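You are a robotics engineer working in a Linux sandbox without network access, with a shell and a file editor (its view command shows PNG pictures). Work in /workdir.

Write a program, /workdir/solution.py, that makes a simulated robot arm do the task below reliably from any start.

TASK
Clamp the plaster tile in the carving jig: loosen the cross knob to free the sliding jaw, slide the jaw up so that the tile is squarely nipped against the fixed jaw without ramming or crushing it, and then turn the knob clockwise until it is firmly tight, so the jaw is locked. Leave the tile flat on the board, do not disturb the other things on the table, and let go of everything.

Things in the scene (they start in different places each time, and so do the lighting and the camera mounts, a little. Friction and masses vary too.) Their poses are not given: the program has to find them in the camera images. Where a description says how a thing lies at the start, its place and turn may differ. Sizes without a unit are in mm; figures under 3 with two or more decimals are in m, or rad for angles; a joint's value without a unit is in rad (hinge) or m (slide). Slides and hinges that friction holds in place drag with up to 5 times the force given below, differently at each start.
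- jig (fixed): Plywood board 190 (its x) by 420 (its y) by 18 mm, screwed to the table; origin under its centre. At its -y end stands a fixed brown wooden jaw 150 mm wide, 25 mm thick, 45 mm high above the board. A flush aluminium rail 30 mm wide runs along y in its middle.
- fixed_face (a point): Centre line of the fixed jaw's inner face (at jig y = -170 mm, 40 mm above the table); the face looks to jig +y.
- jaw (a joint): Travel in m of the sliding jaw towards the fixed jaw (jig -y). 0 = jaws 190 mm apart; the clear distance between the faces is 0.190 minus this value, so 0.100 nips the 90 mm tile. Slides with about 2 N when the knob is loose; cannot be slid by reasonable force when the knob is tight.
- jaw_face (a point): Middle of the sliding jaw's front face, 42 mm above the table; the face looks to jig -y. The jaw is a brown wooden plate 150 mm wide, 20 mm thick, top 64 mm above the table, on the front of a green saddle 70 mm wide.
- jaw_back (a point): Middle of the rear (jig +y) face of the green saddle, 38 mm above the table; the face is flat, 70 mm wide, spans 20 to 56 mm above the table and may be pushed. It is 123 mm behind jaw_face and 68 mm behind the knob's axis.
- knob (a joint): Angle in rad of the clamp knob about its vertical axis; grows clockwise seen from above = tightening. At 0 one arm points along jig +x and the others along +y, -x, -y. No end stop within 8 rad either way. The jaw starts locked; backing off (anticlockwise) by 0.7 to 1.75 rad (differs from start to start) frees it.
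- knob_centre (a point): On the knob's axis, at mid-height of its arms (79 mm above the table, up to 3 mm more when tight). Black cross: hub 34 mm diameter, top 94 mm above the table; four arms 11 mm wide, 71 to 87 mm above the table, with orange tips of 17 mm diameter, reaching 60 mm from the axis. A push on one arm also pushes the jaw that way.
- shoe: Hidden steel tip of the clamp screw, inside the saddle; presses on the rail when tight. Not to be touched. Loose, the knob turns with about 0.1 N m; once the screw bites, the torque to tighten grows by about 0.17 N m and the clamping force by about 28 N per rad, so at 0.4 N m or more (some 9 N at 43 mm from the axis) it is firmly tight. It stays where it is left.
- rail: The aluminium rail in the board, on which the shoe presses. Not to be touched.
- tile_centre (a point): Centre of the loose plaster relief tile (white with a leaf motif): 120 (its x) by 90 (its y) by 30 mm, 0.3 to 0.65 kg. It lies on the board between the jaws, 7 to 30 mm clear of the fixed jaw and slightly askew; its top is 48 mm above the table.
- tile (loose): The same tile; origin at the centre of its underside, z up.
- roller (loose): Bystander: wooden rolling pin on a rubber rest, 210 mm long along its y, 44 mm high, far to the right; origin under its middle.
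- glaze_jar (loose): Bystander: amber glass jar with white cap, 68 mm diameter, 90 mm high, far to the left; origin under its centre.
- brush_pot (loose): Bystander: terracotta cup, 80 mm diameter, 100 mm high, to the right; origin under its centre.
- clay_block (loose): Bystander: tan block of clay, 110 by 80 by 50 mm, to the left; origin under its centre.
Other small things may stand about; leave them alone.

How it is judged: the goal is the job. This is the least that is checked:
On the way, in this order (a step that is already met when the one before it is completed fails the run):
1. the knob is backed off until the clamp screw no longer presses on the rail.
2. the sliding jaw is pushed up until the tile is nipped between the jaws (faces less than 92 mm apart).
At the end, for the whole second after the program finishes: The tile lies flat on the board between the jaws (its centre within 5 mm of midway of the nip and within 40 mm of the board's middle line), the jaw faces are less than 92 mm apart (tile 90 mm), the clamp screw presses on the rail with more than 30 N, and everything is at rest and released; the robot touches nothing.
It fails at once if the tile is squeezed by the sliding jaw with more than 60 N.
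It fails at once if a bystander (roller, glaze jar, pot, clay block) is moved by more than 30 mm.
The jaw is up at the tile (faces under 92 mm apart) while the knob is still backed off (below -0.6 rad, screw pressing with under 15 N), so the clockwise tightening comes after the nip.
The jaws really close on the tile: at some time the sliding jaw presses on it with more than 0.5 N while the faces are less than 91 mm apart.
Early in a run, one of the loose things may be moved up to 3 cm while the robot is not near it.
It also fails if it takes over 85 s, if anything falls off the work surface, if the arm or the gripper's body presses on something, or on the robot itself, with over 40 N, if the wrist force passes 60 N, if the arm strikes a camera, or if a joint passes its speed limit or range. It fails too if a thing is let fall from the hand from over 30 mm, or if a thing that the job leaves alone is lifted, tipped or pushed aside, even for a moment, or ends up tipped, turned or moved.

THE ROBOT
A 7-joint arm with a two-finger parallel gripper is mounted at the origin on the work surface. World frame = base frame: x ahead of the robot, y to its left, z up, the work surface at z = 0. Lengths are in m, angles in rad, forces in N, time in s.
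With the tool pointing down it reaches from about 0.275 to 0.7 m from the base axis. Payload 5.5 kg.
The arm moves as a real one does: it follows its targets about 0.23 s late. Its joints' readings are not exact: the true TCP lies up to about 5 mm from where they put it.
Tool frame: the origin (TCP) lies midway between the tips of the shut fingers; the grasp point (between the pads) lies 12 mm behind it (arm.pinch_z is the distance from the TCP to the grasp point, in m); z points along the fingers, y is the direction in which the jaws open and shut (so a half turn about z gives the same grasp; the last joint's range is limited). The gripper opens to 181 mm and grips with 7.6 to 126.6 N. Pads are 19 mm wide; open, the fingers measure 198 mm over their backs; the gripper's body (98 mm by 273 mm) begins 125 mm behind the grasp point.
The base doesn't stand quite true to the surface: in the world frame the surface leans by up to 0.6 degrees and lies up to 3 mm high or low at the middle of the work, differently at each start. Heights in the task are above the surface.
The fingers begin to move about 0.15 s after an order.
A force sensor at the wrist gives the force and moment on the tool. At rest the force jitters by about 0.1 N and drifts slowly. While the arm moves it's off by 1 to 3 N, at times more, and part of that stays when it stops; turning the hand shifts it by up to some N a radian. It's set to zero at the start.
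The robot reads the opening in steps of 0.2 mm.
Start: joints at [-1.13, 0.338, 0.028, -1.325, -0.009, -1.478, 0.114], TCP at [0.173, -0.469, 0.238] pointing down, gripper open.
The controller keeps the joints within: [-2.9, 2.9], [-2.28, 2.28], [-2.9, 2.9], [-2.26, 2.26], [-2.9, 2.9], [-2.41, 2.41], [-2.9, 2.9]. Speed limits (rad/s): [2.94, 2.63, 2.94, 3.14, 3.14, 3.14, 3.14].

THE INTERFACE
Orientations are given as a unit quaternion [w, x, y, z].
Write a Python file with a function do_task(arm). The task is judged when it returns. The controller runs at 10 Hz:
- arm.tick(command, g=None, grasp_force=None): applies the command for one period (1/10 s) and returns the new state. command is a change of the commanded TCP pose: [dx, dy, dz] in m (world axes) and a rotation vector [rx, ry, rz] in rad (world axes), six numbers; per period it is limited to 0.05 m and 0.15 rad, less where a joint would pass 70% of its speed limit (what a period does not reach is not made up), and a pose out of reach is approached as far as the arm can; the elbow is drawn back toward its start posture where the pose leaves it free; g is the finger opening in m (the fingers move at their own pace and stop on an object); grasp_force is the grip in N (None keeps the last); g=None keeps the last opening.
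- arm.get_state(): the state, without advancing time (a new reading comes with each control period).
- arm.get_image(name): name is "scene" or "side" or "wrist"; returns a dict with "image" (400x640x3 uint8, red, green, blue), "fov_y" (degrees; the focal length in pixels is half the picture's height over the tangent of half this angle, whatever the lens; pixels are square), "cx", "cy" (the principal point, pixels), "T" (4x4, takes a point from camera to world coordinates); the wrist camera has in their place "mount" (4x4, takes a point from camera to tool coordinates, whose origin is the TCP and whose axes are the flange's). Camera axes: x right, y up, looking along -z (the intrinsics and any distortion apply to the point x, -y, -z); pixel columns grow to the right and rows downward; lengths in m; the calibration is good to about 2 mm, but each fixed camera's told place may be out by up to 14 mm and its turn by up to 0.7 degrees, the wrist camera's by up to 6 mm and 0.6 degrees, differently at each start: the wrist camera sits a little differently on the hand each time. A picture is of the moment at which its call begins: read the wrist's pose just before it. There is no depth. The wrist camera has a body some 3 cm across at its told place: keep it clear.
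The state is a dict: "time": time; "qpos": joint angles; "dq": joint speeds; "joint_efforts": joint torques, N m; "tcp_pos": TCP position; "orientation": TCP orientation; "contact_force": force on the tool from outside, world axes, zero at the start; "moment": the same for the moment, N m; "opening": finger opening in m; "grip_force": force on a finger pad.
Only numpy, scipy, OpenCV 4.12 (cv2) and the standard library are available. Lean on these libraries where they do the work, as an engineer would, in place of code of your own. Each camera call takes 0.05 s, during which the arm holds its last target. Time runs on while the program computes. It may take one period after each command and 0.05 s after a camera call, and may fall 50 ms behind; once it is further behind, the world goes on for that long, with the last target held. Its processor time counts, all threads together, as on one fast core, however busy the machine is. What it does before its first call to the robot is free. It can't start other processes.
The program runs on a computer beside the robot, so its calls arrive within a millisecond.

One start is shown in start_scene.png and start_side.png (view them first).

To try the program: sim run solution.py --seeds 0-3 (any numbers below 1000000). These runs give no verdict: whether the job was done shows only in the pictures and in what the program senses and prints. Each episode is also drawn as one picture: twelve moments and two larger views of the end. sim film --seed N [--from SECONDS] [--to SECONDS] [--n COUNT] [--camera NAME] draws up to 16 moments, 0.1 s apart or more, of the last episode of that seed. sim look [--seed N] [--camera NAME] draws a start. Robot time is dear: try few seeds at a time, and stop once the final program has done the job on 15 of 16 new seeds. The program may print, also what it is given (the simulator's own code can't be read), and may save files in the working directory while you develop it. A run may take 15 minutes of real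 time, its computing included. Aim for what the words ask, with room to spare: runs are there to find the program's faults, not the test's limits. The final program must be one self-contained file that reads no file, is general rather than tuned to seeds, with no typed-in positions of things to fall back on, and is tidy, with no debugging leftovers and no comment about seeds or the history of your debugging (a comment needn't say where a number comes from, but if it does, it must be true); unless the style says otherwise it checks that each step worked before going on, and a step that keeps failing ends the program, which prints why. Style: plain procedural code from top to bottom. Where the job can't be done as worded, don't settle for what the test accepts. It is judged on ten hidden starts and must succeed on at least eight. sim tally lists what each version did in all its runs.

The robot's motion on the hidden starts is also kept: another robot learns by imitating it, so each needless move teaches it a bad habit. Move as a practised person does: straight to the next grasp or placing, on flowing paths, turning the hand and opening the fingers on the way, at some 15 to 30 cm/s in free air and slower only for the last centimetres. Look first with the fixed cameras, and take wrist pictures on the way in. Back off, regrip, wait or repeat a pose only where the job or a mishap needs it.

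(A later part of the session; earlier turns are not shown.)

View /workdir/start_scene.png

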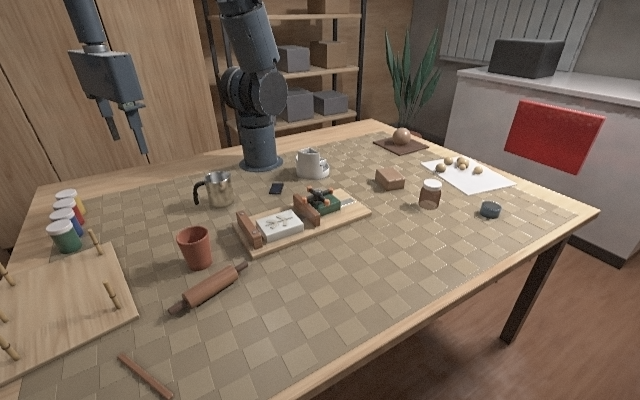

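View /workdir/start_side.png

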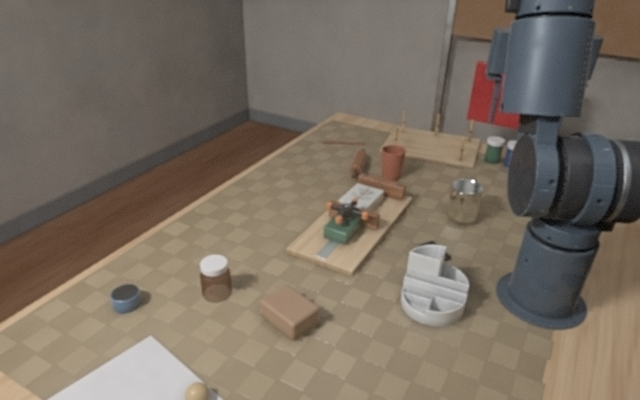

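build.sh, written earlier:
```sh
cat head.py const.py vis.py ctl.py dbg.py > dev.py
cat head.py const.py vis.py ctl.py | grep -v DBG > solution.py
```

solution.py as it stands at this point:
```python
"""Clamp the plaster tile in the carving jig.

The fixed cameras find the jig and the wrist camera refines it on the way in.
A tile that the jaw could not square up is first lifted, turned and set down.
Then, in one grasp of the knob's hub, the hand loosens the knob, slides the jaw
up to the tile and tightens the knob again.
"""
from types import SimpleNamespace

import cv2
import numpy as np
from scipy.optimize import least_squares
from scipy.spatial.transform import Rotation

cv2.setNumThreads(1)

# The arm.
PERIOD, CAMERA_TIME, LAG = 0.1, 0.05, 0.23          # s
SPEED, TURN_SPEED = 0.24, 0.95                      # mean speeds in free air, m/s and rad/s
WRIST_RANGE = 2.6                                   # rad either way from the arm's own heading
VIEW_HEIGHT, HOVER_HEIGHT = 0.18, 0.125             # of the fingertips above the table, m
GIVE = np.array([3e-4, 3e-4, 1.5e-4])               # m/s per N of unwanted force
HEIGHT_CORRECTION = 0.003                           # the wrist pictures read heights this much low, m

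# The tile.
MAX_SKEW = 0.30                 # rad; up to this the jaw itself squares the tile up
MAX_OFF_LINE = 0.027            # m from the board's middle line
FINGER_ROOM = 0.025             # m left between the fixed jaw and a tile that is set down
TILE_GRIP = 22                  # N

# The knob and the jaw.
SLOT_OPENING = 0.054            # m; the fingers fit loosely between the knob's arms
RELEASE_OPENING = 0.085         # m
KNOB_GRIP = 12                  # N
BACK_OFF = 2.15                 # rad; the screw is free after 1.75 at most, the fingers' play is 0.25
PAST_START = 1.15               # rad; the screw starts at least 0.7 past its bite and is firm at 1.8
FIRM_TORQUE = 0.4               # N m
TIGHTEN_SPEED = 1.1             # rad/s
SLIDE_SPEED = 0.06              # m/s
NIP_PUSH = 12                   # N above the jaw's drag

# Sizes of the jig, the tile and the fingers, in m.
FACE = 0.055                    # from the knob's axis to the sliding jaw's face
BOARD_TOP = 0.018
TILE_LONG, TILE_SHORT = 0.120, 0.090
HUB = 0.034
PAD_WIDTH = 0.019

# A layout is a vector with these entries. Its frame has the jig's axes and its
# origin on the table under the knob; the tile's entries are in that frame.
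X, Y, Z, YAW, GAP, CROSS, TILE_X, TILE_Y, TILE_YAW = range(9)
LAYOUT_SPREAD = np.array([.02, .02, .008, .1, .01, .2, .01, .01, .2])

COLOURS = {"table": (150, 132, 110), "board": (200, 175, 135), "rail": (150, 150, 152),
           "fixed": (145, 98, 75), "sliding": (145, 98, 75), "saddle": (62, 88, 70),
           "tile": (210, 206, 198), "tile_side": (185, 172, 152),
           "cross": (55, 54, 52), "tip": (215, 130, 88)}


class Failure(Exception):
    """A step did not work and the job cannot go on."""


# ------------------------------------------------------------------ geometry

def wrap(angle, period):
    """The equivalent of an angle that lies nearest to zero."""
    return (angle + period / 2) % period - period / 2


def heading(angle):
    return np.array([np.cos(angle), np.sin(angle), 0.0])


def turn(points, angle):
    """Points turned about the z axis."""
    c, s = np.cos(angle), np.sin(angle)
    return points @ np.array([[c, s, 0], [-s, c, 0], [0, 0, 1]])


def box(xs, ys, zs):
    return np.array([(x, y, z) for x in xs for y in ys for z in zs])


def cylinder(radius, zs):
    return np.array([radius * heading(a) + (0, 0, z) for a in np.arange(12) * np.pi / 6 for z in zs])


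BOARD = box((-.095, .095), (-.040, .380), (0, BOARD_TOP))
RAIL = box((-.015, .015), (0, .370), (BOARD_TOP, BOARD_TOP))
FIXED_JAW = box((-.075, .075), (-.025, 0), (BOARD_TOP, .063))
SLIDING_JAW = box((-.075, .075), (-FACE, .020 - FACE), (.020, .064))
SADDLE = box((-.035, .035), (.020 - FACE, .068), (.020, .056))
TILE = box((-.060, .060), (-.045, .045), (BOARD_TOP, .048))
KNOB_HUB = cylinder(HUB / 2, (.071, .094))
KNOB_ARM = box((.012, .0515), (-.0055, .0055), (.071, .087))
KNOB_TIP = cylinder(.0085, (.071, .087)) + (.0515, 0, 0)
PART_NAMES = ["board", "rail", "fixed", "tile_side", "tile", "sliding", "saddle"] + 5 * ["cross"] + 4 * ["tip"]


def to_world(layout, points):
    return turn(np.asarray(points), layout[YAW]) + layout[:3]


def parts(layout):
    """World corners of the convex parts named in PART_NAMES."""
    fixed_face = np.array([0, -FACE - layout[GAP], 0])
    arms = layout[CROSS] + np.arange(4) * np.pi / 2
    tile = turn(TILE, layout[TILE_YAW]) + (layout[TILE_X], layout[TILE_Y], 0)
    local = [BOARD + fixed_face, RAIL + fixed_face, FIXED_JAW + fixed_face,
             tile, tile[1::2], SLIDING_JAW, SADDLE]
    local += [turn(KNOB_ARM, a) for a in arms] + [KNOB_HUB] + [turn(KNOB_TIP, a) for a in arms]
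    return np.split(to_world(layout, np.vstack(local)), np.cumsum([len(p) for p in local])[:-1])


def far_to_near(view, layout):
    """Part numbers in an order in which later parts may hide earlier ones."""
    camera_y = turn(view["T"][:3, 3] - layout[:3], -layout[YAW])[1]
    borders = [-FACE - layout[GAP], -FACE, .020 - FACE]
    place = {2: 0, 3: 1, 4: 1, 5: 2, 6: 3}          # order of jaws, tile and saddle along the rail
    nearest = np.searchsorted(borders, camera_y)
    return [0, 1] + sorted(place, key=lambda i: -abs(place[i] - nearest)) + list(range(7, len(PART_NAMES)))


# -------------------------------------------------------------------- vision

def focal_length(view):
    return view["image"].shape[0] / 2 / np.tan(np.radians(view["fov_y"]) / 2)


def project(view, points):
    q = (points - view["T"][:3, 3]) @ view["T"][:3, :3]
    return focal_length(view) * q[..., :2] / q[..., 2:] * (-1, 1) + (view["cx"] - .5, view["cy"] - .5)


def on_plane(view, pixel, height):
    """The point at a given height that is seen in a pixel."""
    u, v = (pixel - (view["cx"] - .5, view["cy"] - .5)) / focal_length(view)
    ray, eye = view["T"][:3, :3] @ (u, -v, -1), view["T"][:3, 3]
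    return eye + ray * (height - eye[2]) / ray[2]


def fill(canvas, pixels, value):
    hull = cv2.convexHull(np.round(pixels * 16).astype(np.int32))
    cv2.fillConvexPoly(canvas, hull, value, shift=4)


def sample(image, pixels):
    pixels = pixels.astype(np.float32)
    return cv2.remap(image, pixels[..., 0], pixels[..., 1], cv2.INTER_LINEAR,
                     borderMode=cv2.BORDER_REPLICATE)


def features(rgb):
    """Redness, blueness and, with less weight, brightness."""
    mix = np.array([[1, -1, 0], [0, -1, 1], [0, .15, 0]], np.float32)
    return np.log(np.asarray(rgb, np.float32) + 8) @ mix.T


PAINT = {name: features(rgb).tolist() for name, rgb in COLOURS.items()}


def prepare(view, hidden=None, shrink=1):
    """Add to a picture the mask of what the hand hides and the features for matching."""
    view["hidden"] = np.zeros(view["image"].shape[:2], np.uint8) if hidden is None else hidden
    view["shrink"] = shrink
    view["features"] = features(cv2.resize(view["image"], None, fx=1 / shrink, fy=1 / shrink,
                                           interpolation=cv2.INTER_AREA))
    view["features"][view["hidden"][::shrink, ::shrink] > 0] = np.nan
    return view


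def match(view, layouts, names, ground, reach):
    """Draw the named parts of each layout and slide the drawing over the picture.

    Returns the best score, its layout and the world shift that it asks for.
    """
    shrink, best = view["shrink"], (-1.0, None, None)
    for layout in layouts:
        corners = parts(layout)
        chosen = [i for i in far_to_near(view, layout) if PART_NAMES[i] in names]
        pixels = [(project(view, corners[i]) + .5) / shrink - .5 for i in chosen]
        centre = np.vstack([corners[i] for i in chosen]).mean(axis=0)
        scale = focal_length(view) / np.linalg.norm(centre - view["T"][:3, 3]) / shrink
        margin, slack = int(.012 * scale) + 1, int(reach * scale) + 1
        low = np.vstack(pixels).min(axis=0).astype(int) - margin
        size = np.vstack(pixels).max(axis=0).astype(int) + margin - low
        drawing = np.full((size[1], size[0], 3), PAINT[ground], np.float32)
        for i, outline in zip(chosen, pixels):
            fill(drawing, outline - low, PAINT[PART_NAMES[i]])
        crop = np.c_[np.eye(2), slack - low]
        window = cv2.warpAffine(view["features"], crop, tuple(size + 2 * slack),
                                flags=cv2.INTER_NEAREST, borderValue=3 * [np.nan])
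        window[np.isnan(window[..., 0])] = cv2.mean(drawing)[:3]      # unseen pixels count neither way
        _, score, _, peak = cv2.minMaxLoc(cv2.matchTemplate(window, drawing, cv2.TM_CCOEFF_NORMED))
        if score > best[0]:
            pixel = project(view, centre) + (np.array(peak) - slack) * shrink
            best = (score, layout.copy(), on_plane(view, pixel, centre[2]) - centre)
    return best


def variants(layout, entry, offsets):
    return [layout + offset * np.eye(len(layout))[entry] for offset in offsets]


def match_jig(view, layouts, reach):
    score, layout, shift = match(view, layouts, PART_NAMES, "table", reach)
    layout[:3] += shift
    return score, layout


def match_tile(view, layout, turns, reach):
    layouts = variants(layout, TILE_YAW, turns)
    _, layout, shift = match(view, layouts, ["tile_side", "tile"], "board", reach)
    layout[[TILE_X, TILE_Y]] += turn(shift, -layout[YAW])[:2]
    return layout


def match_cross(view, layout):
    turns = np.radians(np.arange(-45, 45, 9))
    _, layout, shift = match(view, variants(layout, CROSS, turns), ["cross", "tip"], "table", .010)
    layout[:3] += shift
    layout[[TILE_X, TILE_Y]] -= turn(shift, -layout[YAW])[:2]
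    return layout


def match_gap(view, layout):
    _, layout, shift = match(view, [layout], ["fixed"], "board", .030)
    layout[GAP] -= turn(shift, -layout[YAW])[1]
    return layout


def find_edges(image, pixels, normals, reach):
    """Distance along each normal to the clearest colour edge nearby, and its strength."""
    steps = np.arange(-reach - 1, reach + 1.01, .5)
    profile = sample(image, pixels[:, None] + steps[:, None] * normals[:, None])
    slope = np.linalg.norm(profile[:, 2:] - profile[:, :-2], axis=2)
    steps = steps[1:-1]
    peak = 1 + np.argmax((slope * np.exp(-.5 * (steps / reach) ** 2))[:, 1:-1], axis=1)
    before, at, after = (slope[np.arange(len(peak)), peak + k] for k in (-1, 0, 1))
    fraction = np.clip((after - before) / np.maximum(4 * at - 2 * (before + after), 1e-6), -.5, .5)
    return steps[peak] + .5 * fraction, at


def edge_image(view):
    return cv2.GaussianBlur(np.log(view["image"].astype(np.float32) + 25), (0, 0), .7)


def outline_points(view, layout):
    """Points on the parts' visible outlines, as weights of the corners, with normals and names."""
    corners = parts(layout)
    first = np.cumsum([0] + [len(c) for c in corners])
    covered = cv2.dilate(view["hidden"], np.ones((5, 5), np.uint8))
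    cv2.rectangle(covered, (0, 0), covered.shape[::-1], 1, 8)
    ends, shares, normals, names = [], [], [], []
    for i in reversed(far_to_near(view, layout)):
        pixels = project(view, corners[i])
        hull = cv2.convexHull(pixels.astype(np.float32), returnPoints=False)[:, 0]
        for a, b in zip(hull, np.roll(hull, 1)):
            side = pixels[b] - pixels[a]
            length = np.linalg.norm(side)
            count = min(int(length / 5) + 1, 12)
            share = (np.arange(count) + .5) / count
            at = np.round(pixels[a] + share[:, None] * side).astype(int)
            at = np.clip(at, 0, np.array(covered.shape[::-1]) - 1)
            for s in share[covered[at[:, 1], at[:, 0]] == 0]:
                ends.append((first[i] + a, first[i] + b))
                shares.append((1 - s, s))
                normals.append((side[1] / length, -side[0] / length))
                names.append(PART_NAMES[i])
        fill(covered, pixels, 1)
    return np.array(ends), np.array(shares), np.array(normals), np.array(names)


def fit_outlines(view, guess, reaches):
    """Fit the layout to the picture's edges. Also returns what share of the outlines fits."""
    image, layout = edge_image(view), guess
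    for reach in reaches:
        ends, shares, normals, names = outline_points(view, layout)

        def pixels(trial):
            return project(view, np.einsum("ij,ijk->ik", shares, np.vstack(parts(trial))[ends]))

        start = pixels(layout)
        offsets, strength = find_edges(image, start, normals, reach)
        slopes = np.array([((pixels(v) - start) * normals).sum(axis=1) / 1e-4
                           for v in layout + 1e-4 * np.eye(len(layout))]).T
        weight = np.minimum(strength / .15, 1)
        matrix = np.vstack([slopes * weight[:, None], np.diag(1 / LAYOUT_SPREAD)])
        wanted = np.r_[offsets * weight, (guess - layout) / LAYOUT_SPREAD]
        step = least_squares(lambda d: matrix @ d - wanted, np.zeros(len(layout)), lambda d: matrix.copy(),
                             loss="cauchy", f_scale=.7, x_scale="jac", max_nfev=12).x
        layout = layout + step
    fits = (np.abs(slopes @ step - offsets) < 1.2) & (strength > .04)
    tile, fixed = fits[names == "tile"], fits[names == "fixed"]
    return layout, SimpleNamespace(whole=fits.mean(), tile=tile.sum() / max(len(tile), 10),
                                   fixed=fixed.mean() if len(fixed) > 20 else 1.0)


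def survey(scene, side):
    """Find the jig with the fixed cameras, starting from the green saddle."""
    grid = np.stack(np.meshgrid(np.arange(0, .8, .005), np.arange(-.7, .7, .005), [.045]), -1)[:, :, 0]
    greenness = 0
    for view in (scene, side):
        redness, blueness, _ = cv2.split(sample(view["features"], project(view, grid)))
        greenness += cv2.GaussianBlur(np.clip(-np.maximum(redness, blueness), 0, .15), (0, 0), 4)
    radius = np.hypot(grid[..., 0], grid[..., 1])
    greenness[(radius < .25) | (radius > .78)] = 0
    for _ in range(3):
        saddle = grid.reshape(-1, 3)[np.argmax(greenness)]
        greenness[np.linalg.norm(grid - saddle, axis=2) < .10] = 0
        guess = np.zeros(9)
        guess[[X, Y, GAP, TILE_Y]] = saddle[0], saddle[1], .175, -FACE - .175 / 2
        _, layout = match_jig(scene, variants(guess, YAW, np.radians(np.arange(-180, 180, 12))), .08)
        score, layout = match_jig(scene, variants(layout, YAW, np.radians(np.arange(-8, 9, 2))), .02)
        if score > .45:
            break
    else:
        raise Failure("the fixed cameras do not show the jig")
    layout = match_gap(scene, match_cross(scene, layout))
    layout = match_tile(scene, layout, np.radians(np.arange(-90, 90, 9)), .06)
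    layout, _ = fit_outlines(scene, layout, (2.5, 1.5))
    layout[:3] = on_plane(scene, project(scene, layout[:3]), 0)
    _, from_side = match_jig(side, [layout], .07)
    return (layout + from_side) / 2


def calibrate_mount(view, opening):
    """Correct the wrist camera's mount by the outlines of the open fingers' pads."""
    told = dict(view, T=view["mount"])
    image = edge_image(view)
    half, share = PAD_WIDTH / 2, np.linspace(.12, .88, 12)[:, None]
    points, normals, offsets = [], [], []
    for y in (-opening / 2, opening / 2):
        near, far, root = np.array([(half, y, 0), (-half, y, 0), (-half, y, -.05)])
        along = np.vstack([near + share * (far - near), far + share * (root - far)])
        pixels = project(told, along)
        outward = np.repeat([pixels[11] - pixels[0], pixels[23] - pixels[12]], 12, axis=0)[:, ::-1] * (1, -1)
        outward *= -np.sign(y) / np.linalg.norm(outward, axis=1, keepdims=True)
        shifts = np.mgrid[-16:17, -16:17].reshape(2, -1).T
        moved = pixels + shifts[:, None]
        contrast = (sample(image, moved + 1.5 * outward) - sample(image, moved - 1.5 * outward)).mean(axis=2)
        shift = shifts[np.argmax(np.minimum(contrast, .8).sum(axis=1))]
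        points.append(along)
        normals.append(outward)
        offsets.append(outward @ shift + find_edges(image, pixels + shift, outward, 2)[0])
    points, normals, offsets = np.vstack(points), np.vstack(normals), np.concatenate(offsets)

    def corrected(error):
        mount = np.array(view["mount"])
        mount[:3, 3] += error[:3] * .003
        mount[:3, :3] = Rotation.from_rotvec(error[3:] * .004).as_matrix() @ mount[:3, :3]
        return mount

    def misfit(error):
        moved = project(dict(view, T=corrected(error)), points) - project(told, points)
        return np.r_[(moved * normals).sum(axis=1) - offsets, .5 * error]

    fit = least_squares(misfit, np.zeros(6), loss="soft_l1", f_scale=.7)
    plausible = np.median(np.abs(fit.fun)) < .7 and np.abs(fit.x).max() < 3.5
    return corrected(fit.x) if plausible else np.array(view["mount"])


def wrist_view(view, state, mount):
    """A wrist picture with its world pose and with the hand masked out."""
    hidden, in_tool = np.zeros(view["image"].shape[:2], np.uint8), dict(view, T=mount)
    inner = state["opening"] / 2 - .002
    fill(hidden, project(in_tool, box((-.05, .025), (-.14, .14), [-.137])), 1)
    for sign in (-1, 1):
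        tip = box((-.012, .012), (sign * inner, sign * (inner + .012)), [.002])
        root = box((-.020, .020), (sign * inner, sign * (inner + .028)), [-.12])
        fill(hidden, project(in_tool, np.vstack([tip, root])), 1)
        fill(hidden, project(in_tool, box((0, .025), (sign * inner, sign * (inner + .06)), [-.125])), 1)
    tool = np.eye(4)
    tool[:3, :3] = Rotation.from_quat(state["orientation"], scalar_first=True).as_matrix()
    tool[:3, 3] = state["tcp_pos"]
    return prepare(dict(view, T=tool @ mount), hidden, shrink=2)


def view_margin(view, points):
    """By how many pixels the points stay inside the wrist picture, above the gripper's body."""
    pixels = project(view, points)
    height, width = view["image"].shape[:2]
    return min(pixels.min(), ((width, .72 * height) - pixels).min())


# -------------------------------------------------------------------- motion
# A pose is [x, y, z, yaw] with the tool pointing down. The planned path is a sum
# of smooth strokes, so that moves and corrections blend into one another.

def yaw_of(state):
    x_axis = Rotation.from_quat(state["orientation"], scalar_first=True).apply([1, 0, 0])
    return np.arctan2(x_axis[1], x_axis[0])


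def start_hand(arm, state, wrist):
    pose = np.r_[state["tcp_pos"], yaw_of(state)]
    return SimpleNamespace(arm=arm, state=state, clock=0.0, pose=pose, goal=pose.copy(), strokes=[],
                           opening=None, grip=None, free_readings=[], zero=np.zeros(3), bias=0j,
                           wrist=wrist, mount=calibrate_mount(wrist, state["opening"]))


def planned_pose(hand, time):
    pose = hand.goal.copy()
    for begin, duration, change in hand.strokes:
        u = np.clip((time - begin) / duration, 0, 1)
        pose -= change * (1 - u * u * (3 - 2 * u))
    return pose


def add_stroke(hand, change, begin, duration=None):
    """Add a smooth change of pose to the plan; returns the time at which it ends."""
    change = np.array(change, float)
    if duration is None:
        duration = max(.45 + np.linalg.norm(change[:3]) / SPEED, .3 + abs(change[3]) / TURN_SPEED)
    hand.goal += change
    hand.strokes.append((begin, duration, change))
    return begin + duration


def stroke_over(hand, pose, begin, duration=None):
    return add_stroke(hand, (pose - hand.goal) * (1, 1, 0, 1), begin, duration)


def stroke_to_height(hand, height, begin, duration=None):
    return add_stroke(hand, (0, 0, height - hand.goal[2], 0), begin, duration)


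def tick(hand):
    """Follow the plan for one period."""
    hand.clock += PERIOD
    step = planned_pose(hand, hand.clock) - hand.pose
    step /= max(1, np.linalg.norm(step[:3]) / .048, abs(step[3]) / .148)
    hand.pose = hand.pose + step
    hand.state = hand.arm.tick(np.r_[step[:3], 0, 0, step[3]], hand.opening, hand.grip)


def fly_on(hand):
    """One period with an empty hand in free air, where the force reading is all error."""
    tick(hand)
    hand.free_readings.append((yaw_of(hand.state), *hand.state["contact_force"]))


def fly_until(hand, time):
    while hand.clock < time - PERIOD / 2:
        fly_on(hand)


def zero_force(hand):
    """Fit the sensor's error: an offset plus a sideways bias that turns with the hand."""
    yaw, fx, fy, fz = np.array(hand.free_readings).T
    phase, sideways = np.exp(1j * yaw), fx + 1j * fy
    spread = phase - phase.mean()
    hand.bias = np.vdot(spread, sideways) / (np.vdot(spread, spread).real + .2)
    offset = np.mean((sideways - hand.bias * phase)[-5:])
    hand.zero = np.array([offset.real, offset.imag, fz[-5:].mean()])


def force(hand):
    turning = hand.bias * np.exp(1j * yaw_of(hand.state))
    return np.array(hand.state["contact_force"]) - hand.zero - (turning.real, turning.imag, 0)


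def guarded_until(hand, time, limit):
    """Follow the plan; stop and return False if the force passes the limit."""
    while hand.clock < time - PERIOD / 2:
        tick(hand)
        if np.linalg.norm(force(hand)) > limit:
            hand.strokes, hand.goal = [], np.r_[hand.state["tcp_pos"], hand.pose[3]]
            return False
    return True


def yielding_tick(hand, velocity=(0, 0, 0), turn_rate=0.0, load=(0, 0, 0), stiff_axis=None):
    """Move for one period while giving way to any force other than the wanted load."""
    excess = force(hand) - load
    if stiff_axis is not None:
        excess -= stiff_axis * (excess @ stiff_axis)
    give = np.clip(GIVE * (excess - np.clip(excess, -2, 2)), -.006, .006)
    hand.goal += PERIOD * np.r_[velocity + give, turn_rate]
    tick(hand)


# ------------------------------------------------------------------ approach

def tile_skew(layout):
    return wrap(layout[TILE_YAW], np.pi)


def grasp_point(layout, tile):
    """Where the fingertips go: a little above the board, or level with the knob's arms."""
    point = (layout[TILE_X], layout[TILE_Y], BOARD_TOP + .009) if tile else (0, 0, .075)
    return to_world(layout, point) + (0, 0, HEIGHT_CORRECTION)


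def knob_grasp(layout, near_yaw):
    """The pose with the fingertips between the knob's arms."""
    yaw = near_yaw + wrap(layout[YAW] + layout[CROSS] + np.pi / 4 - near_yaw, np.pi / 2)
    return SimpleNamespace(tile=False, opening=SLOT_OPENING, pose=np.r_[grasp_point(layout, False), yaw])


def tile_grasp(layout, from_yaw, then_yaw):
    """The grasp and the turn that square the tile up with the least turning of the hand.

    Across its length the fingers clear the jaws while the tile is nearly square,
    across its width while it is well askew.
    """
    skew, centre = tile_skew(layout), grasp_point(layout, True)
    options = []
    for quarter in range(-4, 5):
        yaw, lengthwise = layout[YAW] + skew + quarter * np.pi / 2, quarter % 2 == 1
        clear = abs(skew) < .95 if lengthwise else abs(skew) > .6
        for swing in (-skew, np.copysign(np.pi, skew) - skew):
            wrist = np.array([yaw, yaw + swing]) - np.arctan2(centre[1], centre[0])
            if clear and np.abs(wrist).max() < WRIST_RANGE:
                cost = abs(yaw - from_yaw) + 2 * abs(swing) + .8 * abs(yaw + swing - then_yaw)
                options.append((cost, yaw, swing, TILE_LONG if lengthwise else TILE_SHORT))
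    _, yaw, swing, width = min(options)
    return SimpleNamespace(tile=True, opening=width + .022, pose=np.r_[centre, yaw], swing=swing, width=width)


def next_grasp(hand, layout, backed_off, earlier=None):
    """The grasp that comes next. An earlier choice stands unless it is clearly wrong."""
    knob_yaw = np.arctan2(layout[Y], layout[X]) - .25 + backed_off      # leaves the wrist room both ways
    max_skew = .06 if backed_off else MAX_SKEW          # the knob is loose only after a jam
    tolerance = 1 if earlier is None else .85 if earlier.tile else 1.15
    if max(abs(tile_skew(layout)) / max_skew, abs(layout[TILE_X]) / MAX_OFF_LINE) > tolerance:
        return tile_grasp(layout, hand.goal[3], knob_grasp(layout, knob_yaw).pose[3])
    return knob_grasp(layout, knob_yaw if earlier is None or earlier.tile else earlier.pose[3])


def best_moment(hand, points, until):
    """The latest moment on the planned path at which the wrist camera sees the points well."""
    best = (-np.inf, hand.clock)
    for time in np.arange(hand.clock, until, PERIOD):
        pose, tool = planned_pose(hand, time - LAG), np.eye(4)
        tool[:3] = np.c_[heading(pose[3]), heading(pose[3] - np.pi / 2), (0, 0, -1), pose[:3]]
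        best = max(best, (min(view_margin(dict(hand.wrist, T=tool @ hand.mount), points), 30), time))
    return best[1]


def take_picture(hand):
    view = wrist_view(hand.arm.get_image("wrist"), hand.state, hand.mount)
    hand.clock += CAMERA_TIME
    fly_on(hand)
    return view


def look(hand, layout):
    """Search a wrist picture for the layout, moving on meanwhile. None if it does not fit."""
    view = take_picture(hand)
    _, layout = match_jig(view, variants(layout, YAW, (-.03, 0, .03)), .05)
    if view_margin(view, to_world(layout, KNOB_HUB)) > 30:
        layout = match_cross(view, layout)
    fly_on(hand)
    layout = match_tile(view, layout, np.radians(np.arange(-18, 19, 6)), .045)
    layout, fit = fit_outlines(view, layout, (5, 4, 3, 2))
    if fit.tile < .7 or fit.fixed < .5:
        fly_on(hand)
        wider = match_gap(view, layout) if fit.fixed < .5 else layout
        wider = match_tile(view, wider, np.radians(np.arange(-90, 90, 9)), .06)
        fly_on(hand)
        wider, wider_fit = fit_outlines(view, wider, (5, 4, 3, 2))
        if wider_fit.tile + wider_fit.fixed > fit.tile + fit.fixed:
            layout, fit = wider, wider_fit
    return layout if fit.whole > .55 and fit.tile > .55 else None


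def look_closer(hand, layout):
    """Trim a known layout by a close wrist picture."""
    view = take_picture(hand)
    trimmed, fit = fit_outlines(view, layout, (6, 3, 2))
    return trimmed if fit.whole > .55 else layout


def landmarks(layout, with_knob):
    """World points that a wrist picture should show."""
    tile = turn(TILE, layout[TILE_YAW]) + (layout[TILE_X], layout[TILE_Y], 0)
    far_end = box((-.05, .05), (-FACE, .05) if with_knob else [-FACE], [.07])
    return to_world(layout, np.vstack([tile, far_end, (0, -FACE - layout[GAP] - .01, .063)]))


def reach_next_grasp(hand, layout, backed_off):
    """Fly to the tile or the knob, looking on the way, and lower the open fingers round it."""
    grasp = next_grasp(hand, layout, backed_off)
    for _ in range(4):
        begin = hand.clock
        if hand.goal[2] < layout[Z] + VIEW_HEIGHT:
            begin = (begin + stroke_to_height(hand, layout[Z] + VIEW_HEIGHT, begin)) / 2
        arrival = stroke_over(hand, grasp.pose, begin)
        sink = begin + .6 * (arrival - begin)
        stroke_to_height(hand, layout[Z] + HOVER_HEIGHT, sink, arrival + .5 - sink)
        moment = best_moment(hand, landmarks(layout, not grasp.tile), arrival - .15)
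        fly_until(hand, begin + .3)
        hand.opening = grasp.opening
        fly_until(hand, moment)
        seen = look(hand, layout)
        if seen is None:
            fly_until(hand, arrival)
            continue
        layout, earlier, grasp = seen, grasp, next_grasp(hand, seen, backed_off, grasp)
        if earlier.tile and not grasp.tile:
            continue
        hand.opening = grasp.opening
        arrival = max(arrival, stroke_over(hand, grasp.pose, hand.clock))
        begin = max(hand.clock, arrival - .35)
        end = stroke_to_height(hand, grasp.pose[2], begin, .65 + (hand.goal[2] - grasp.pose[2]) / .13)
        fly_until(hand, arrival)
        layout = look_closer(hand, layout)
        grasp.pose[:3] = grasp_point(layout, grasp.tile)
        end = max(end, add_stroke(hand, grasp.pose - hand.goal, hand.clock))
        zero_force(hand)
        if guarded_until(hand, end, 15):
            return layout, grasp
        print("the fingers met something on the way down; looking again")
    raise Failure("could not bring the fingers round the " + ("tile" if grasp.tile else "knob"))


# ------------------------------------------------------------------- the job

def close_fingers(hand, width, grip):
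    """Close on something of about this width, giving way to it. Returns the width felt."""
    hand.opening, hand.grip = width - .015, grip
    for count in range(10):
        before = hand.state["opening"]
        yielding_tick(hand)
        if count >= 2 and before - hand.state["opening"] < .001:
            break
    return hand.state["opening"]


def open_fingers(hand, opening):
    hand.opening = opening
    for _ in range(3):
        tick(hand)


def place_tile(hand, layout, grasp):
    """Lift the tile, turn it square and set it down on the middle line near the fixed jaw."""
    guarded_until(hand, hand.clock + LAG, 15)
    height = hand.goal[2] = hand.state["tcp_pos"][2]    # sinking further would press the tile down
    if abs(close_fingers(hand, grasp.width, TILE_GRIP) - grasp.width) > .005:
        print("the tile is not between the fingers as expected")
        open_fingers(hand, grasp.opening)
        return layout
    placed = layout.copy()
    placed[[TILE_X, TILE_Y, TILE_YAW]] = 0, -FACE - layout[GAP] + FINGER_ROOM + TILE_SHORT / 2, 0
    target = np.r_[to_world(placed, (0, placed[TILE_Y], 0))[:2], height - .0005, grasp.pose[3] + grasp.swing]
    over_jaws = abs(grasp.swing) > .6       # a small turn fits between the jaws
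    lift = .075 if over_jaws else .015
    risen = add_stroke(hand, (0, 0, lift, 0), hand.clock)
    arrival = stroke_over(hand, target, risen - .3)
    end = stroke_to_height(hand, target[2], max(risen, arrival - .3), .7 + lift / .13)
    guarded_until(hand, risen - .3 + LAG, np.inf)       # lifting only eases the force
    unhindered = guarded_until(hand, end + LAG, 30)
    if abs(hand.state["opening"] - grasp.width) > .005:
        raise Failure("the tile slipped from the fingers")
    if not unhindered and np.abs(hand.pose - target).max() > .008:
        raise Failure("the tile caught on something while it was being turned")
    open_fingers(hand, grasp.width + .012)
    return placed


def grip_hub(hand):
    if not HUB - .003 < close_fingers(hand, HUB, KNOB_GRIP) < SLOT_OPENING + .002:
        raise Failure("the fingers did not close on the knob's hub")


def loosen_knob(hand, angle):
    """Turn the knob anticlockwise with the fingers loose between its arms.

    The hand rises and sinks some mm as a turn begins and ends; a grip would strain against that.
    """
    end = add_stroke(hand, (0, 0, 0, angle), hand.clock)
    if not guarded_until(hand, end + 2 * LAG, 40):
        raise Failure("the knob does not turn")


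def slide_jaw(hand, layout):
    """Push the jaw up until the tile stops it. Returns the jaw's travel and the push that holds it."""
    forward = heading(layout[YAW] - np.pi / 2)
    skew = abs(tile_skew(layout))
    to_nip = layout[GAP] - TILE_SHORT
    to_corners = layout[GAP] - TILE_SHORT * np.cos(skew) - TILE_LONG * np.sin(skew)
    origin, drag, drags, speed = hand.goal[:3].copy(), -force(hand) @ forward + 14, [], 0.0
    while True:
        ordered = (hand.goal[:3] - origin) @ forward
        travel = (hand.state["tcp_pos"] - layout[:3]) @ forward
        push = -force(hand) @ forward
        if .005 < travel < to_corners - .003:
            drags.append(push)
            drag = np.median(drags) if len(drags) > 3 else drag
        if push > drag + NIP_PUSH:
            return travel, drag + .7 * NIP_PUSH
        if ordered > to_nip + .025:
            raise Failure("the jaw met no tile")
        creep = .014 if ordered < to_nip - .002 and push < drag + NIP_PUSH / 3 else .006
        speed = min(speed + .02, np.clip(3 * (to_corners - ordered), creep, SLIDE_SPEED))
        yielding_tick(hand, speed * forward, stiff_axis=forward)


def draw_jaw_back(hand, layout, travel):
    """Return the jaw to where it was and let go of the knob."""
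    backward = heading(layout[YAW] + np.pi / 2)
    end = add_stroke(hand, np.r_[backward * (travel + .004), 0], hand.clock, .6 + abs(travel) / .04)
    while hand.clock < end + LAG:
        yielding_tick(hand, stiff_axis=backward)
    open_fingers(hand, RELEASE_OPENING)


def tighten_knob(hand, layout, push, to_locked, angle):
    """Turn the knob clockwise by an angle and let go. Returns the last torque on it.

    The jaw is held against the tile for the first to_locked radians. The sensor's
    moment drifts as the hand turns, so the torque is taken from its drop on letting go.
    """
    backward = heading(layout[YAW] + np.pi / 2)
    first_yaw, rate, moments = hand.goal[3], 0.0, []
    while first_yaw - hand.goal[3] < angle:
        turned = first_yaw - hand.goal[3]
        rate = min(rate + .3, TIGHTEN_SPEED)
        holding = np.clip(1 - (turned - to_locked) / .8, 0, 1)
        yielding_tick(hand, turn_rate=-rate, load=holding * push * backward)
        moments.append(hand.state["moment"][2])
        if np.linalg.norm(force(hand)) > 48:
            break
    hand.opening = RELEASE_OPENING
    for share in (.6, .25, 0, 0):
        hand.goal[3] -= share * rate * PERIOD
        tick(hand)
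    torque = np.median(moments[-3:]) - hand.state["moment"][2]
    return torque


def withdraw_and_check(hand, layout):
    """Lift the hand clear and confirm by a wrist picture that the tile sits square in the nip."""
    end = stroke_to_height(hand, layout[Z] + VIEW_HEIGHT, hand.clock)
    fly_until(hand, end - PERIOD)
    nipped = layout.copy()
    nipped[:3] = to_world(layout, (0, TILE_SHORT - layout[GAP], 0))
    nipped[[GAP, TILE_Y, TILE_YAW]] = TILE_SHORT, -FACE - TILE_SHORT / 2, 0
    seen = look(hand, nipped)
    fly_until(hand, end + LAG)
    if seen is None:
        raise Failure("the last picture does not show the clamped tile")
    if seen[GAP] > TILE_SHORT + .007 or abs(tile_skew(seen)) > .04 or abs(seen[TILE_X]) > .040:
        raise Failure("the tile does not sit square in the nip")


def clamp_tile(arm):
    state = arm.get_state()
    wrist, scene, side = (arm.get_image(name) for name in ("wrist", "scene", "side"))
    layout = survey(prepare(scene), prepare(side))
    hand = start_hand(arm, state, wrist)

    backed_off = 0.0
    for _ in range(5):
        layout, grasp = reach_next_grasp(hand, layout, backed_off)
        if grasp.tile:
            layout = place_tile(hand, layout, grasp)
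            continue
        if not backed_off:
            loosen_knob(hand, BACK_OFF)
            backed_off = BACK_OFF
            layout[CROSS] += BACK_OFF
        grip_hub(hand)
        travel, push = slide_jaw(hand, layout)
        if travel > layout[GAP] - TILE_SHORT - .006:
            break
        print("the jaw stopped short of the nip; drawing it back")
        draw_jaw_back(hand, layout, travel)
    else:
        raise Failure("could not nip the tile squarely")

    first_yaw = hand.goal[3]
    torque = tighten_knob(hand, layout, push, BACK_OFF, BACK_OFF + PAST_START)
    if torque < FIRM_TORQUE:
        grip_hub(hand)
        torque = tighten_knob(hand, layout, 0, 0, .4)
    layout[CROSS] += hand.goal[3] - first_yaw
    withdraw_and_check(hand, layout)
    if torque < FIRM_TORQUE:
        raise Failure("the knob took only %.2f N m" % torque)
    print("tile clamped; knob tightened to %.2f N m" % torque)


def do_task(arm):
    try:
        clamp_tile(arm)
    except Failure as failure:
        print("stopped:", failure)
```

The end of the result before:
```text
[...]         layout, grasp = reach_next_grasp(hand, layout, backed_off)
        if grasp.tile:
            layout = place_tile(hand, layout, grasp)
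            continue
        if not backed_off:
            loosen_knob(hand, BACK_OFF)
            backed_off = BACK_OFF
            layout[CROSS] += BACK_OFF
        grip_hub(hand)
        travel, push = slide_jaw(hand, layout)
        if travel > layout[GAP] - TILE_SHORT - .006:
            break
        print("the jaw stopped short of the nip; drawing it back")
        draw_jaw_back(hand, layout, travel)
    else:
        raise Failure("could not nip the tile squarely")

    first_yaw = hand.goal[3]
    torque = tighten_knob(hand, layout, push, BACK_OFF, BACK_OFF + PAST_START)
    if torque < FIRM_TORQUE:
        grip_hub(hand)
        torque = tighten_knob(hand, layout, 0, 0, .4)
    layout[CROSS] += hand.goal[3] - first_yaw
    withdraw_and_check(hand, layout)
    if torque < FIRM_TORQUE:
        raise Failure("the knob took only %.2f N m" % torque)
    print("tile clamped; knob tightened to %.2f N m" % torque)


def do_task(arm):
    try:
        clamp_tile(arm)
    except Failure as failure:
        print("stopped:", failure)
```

```bash
cd /workdir; python3 - <<'E'
s=open('ctl.py').read()
a=s.index('    first_yaw = hand.goal[3]\n    torque'); b=s.index('    print("tile clamped')
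s=s[:a]+'''    loose_yaw, turned = hand.goal[3], 0.0
    for attempt in range(3):
        if attempt:
            grip_hub(hand)
        torque = tighten_knob(hand, layout, push, BACK_OFF - turned, max(BACK_OFF + PAST_START - turned, .3))
        turned = loose_yaw - hand.goal[3]
        if torque > FIRM_TORQUE and turned > BACK_OFF + PAST_START:
            break
    else:
        raise Failure("could not make the knob firm; it took %.2f N m" % torque)
    layout[CROSS] -= turned

    withdraw_and_check(hand, layout)
'''+s[b:]
s=s.replace('''    torque = np.median(moments[-3:]) - hand.state["moment"][2]
''','''    return np.median(moments[-3:]) - hand.state["moment"][2]
''').replace("    return torque\n","")
open('ctl.py','w').write(s)
s=open('head.py').read()
s=s.replace('''Then, in one grasp of the knob's hub, the hand loosens the knob, slides the jaw
up to the tile and tightens the knob again.''','''Then, without leaving the knob, the hand loosens it, grips its hub, slides the
jaw up to the tile and tightens the knob again.''')
open('head.py','w').write(s)
E
sh build.sh; sim run solution.py --seeds 100-107
```

```text
seed 100: ran (17.24 s, 0.14 s of it while the program computed)
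  peaks (forces smoothed over 0.04 s; joint_speed as a share of its limit): {'wrist_N': 27.59, 'joint_speed': 0.37}
  printed:
    tile clamped; knob tightened to 0.61 N m
seed 101: ran (16.87 s, 0.28 s of it while the program computed)
  peaks (forces smoothed over 0.04 s; joint_speed as a share of its limit): {'wrist_N': 21.11, 'joint_speed': 0.38}
  printed:
    tile clamped; knob tightened to 0.54 N m
seed 102: ran (17.38 s, 0.28 s of it while the program computed)
  peaks (forces smoothed over 0.04 s; joint_speed as a share of its limit): {'wrist_N': 21.58, 'joint_speed': 0.37}
  printed:
    tile clamped; knob tightened to 0.57 N m
seed 103: ran (17.68 s, 0.38 s of it while the program computed)
  peaks (forces smoothed over 0.04 s; joint_speed as a share of its limit): {'wrist_N': 24.37, 'joint_speed': 0.38}
  printed:
    tile clamped; knob tightened to 0.46 N m
seed 104: ran (23.92 s, 0.22 s of it while the program computed)
  peaks (forces smoothed over 0.04 s; joint_speed as a share of its limit): {'wrist_N': 29.03, 'joint_speed': 0.37}
  printed:
    tile clamped; knob tightened to 0.57 N m
seed 105: ran (23.82 s, 0.53 s of it while the program computed)
  peaks (forces smoothed over 0.04 s; joint_speed as a share of its limit): {'wrist_N': 28.02, 'joint_speed': 0.37}
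  printed:
    tile clamped; knob tightened to 0.51 N m
seed 106: ran (17.63 s, 0.33 s of it while the program computed)
  peaks (forces smoothed over 0.04 s; joint_speed as a share of its limit): {'wrist_N': 23.82, 'joint_speed': 0.37}
  printed:
    tile clamped; knob tightened to 0.59 N m
seed 107: ran (18.32 s, 0.42 s of it while the program computed)
  peaks (forces smoothed over 0.04 s; joint_speed as a share of its limit): {'wrist_N': 25.37, 'joint_speed': 0.37}
  printed:
    tile clamped; knob tightened to 0.46 N m
seed 100 drawn, picture: /workdir/pics/film_48_100.png
seed 101 drawn, picture: /workdir/pics/film_48_101.png
seed 102 drawn, picture: /workdir/pics/film_48_102.png
seed 103 drawn, picture: /workdir/pics/film_48_103.png
seed 104 drawn, picture: /workdir/pics/film_48_104.png
seed 105 drawn, picture: /workdir/pics/film_48_105.png
seed 106 drawn, picture: /workdir/pics/film_48_106.png
seed 107 drawn, picture: /workdir/pics/film_48_107.png
8 run
```

```bash
cd /workdir; sim run solution.py --seeds 108-115; python3 -c "
import cv2,numpy as np,glob
F=[sorted(glob.glob(f'pics/film_*_{s}.png'))[-1] for s in range(100,116)]
I=[cv2.imread(f) for f in F]
cv2.imwrite('m.png',np.vstack([np.hstack([cv2.resize(i[675:1010,:600],None,fx=.8,fy=.8,interpolation=cv2.INTER_AREA) for i in I[k:k+4]]) for k in range(0,16,4)]))
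cv2.imwrite('m2.png',np.vstack([np.hstack([np.hstack([i[:225,:300],i[450:675,900:1200]]) for i in I[k:k+3]]+[np.zeros((225,600*(3-len(I[k:k+3])),3),np.uint8)]) for k in range(0,16,3)]))
"
```

View /workdir/m.png

View /workdir/m2.png

```text
seed 108: ran (18.46 s, 0.26 s of it while the program computed)
  peaks (forces smoothed over 0.04 s; joint_speed as a share of its limit): {'wrist_N': 26.77, 'joint_speed': 0.37}
  printed:
    tile clamped; knob tightened to 0.53 N m
seed 109: ran (18.14 s, 0.34 s of it while the program computed)
  peaks (forces smoothed over 0.04 s; joint_speed as a share of its limit): {'wrist_N': 23.95, 'joint_speed': 0.38}
  printed:
    tile clamped; knob tightened to 0.47 N m
seed 110: ran (24.27 s, 0.17 s of it while the program computed)
  peaks (forces smoothed over 0.04 s; joint_speed as a share of its limit): {'wrist_N': 26.37, 'joint_speed': 0.43}
  printed:
    tile clamped; knob tightened to 0.56 N m
seed 111: ran (17.52 s, 0.33 s of it while the program computed)
  peaks (forces smoothed over 0.04 s; joint_speed as a share of its limit): {'wrist_N': 25.79, 'joint_speed': 0.38}
  printed:
    tile clamped; knob tightened to 0.51 N m
seed 112: ran (24.34 s, 0.14 s of it while the program computed)
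  peaks (forces smoothed over 0.04 s; joint_speed as a share of its limit): {'wrist_N': 29.18, 'joint_speed': 0.38}
  printed:
    tile clamped; knob tightened to 0.57 N m
seed 113: ran (25.25 s, 0.25 s of it while the program computed)
  peaks (forces smoothed over 0.04 s; joint_speed as a share of its limit): {'wrist_N': 24.4, 'joint_speed': 0.37}
  printed:
    tile clamped; knob tightened to 0.57 N m
seed 114: ran (24.71 s, 0.31 s of it while the program computed)
  peaks (forces smoothed over 0.04 s; joint_speed as a share of its limit): {'wrist_N': 22.45, 'joint_speed': 0.41}
  printed:
    tile clamped; knob tightened to 0.59 N m
seed 115: ran (19.0 s, 0.5 s of it while the program computed)
  peaks (forces smoothed over 0.04 s; joint_speed as a share of its limit): {'wrist_N': 28.6, 'joint_speed': 0.38}
  printed:
    tile clamped; knob tightened to 0.48 N m
seed 108 drawn, picture: /workdir/pics/film_56_108.png
seed 109 drawn, picture: /workdir/pics/film_56_109.png
seed 110 drawn, picture: /workdir/pics/film_56_110.png
seed 111 drawn, picture: /workdir/pics/film_56_111.png
seed 112 drawn, picture: /workdir/pics/film_56_112.png
seed 113 drawn, picture: /workdir/pics/film_56_113.png
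seed 114 drawn, picture: /workdir/pics/film_56_114.png
seed 115 drawn, picture: /workdir/pics/film_56_115.png
8 run
```

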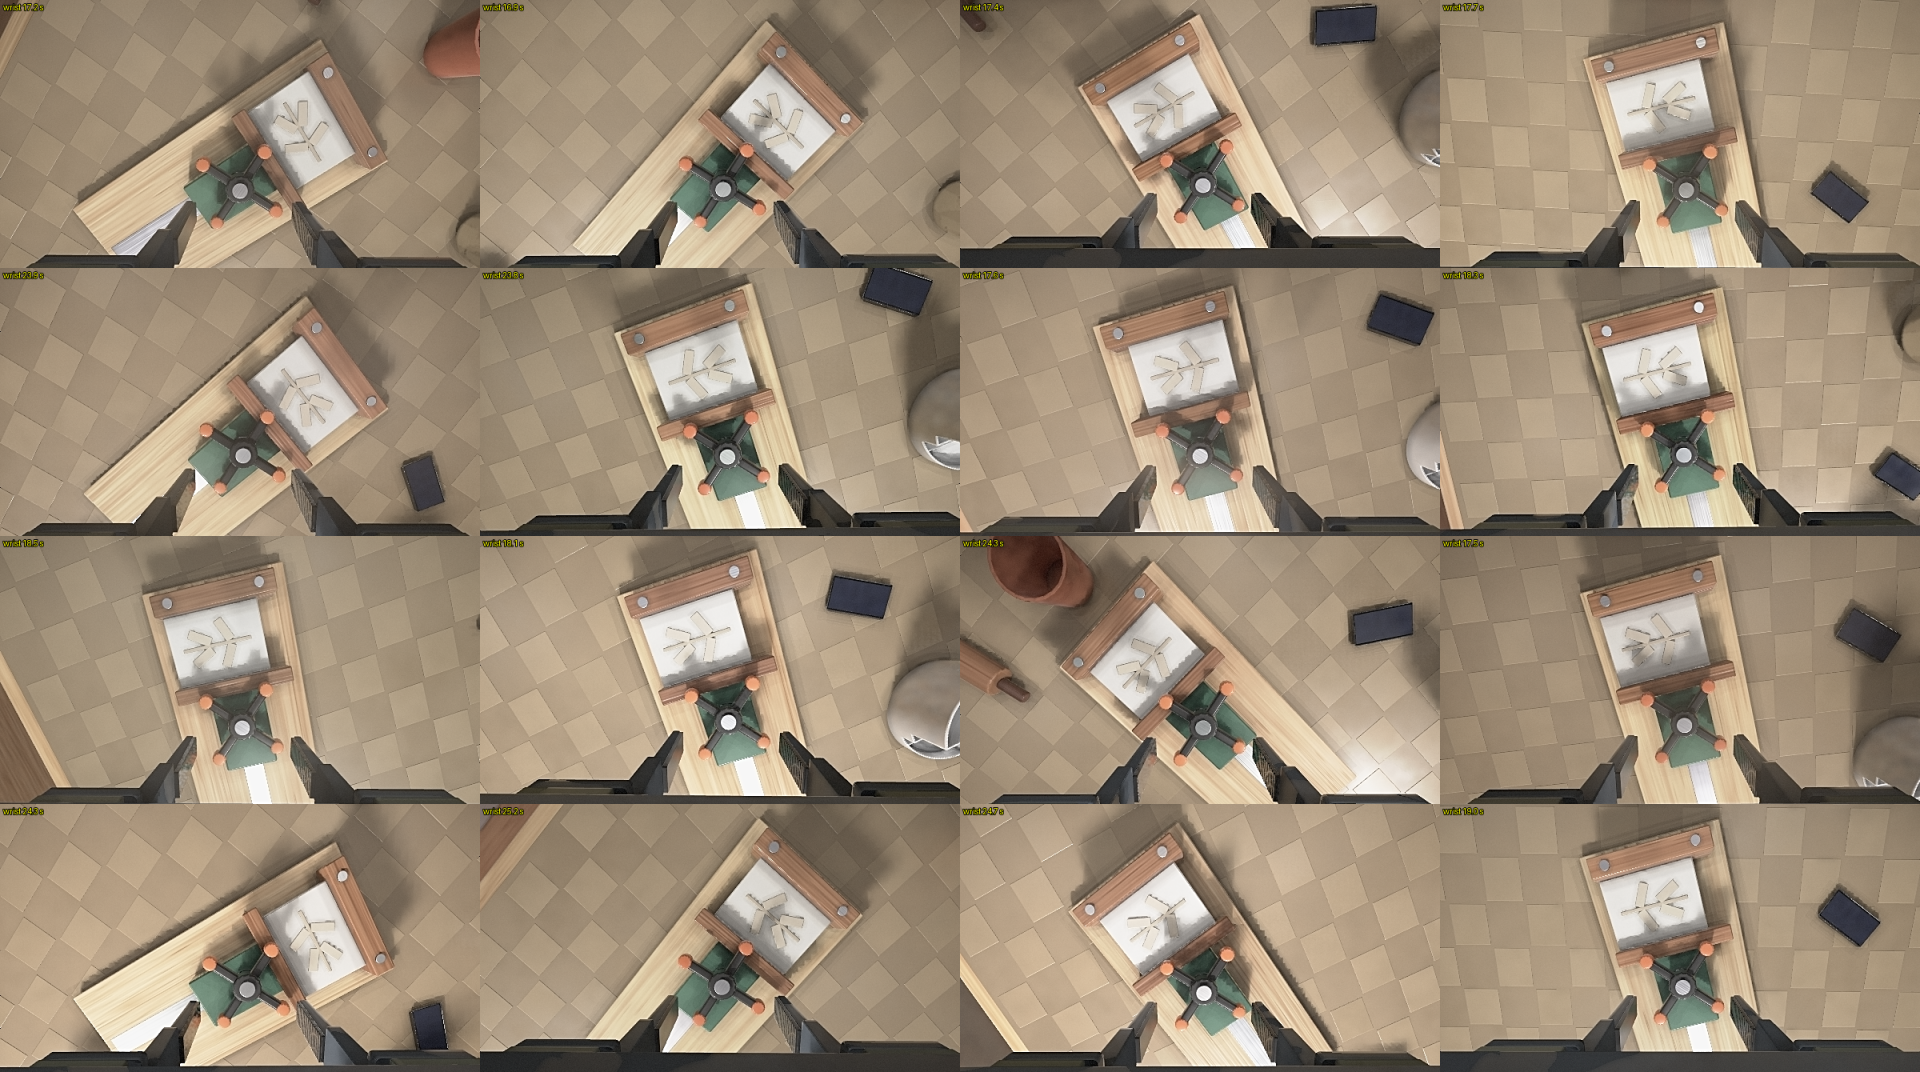

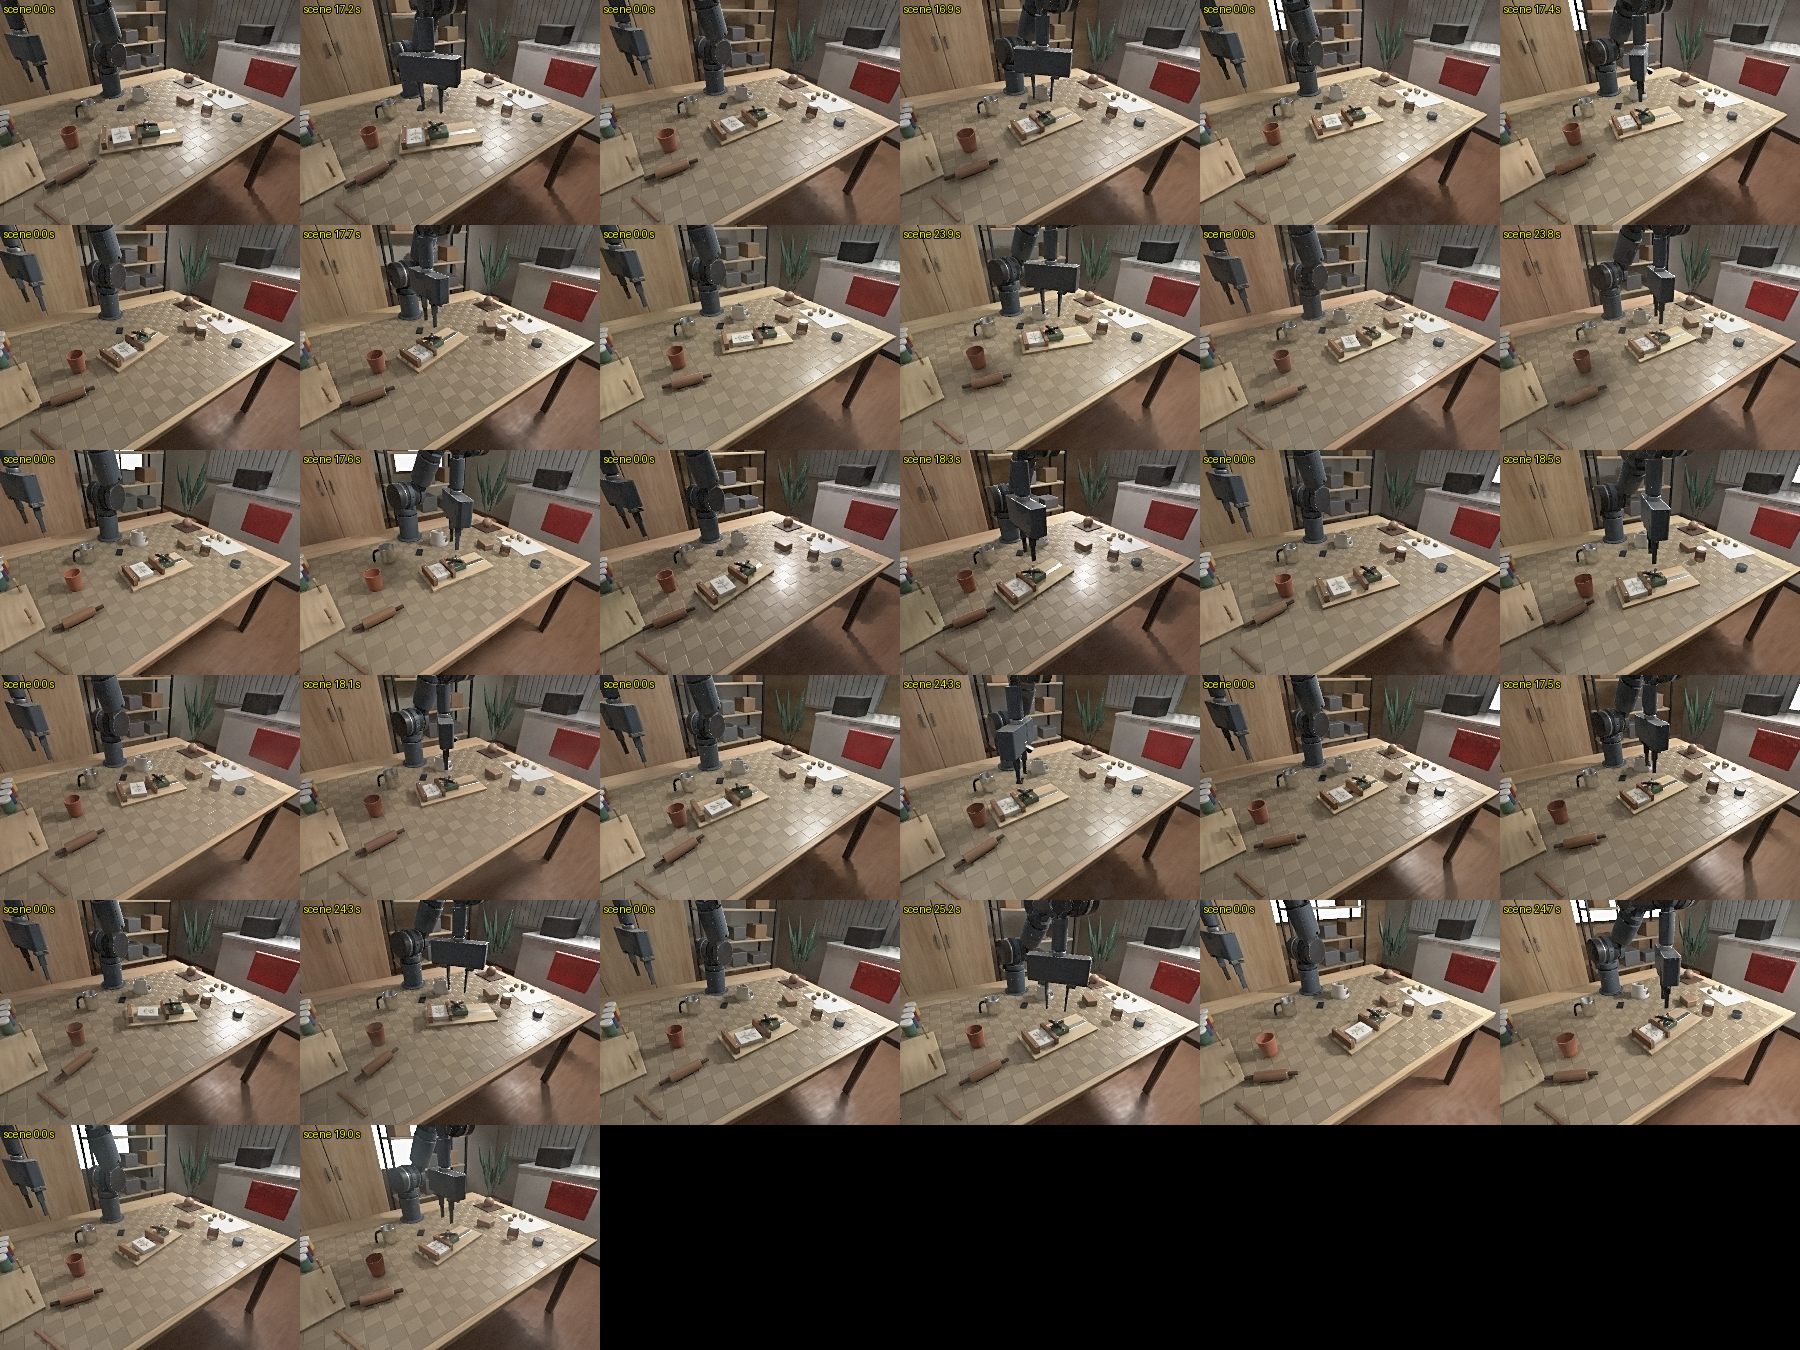

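```bash
cd /workdir; grep -nE "DBG|seed|pickle|open\(" solution.py; wc -l solution.py; sim tally | tail -20
```

```text
794 solution.py
version 1, probe0.py: 12 runs, on seeds 0-11; peak wrist force 0 N, highest fall 0 mm, largest shift of a thing to be left alone 2 mm
version 2, probe1.py: 8 runs, on seeds 0-1,6,10,13,23,33,45; peak wrist force 2 N, highest fall 0 mm, largest shift of a thing to be left alone 2 mm
version 3, probe2.py: 2 runs, on seeds 1-2; peak wrist force 1 N, highest fall 0 mm, largest shift of a thing to be left alone 2 mm
version 4, probe3.py: 2 runs, on seeds 0-1; peak wrist force 54 N, highest fall 0 mm, largest shift of a thing to be left alone 2 mm
version 5, dev.py: 3 runs, on seeds 0-1,10; peak wrist force 39 N, highest fall 0 mm, largest shift of a thing to be left alone 2 mm
version 6, dev.py: 4 runs, on seeds 0,5,10,23; peak wrist force 38 N, highest fall 0 mm, largest shift of a thing to be left alone 2 mm
version 7, dev_skew.py: 3 runs, on seeds 5,33,45; peak wrist force 37 N, highest fall 0 mm, largest shift of a thing to be left alone 2 mm
version 8, dev_skew.py: 1 runs, on seeds 13; peak wrist force 41 N, highest fall 0 mm, largest shift of a thing to be left alone 2 mm
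version 9, dev.py: 4 runs, on seeds 11,23,35,44; peak wrist force 29 N, highest fall 0 mm, largest shift of a thing to be left alone 2 mm
version 10, dev_skew.py: 1 runs, on seeds 13; peak wrist force 37 N, highest fall 0 mm, largest shift of a thing to be left alone 2 mm
version 11, solution.py as it stands: 16 runs, on seeds 100-115; peak wrist force 29 N, highest fall 0 mm, largest shift of a thing to be left alone 2 mm
```

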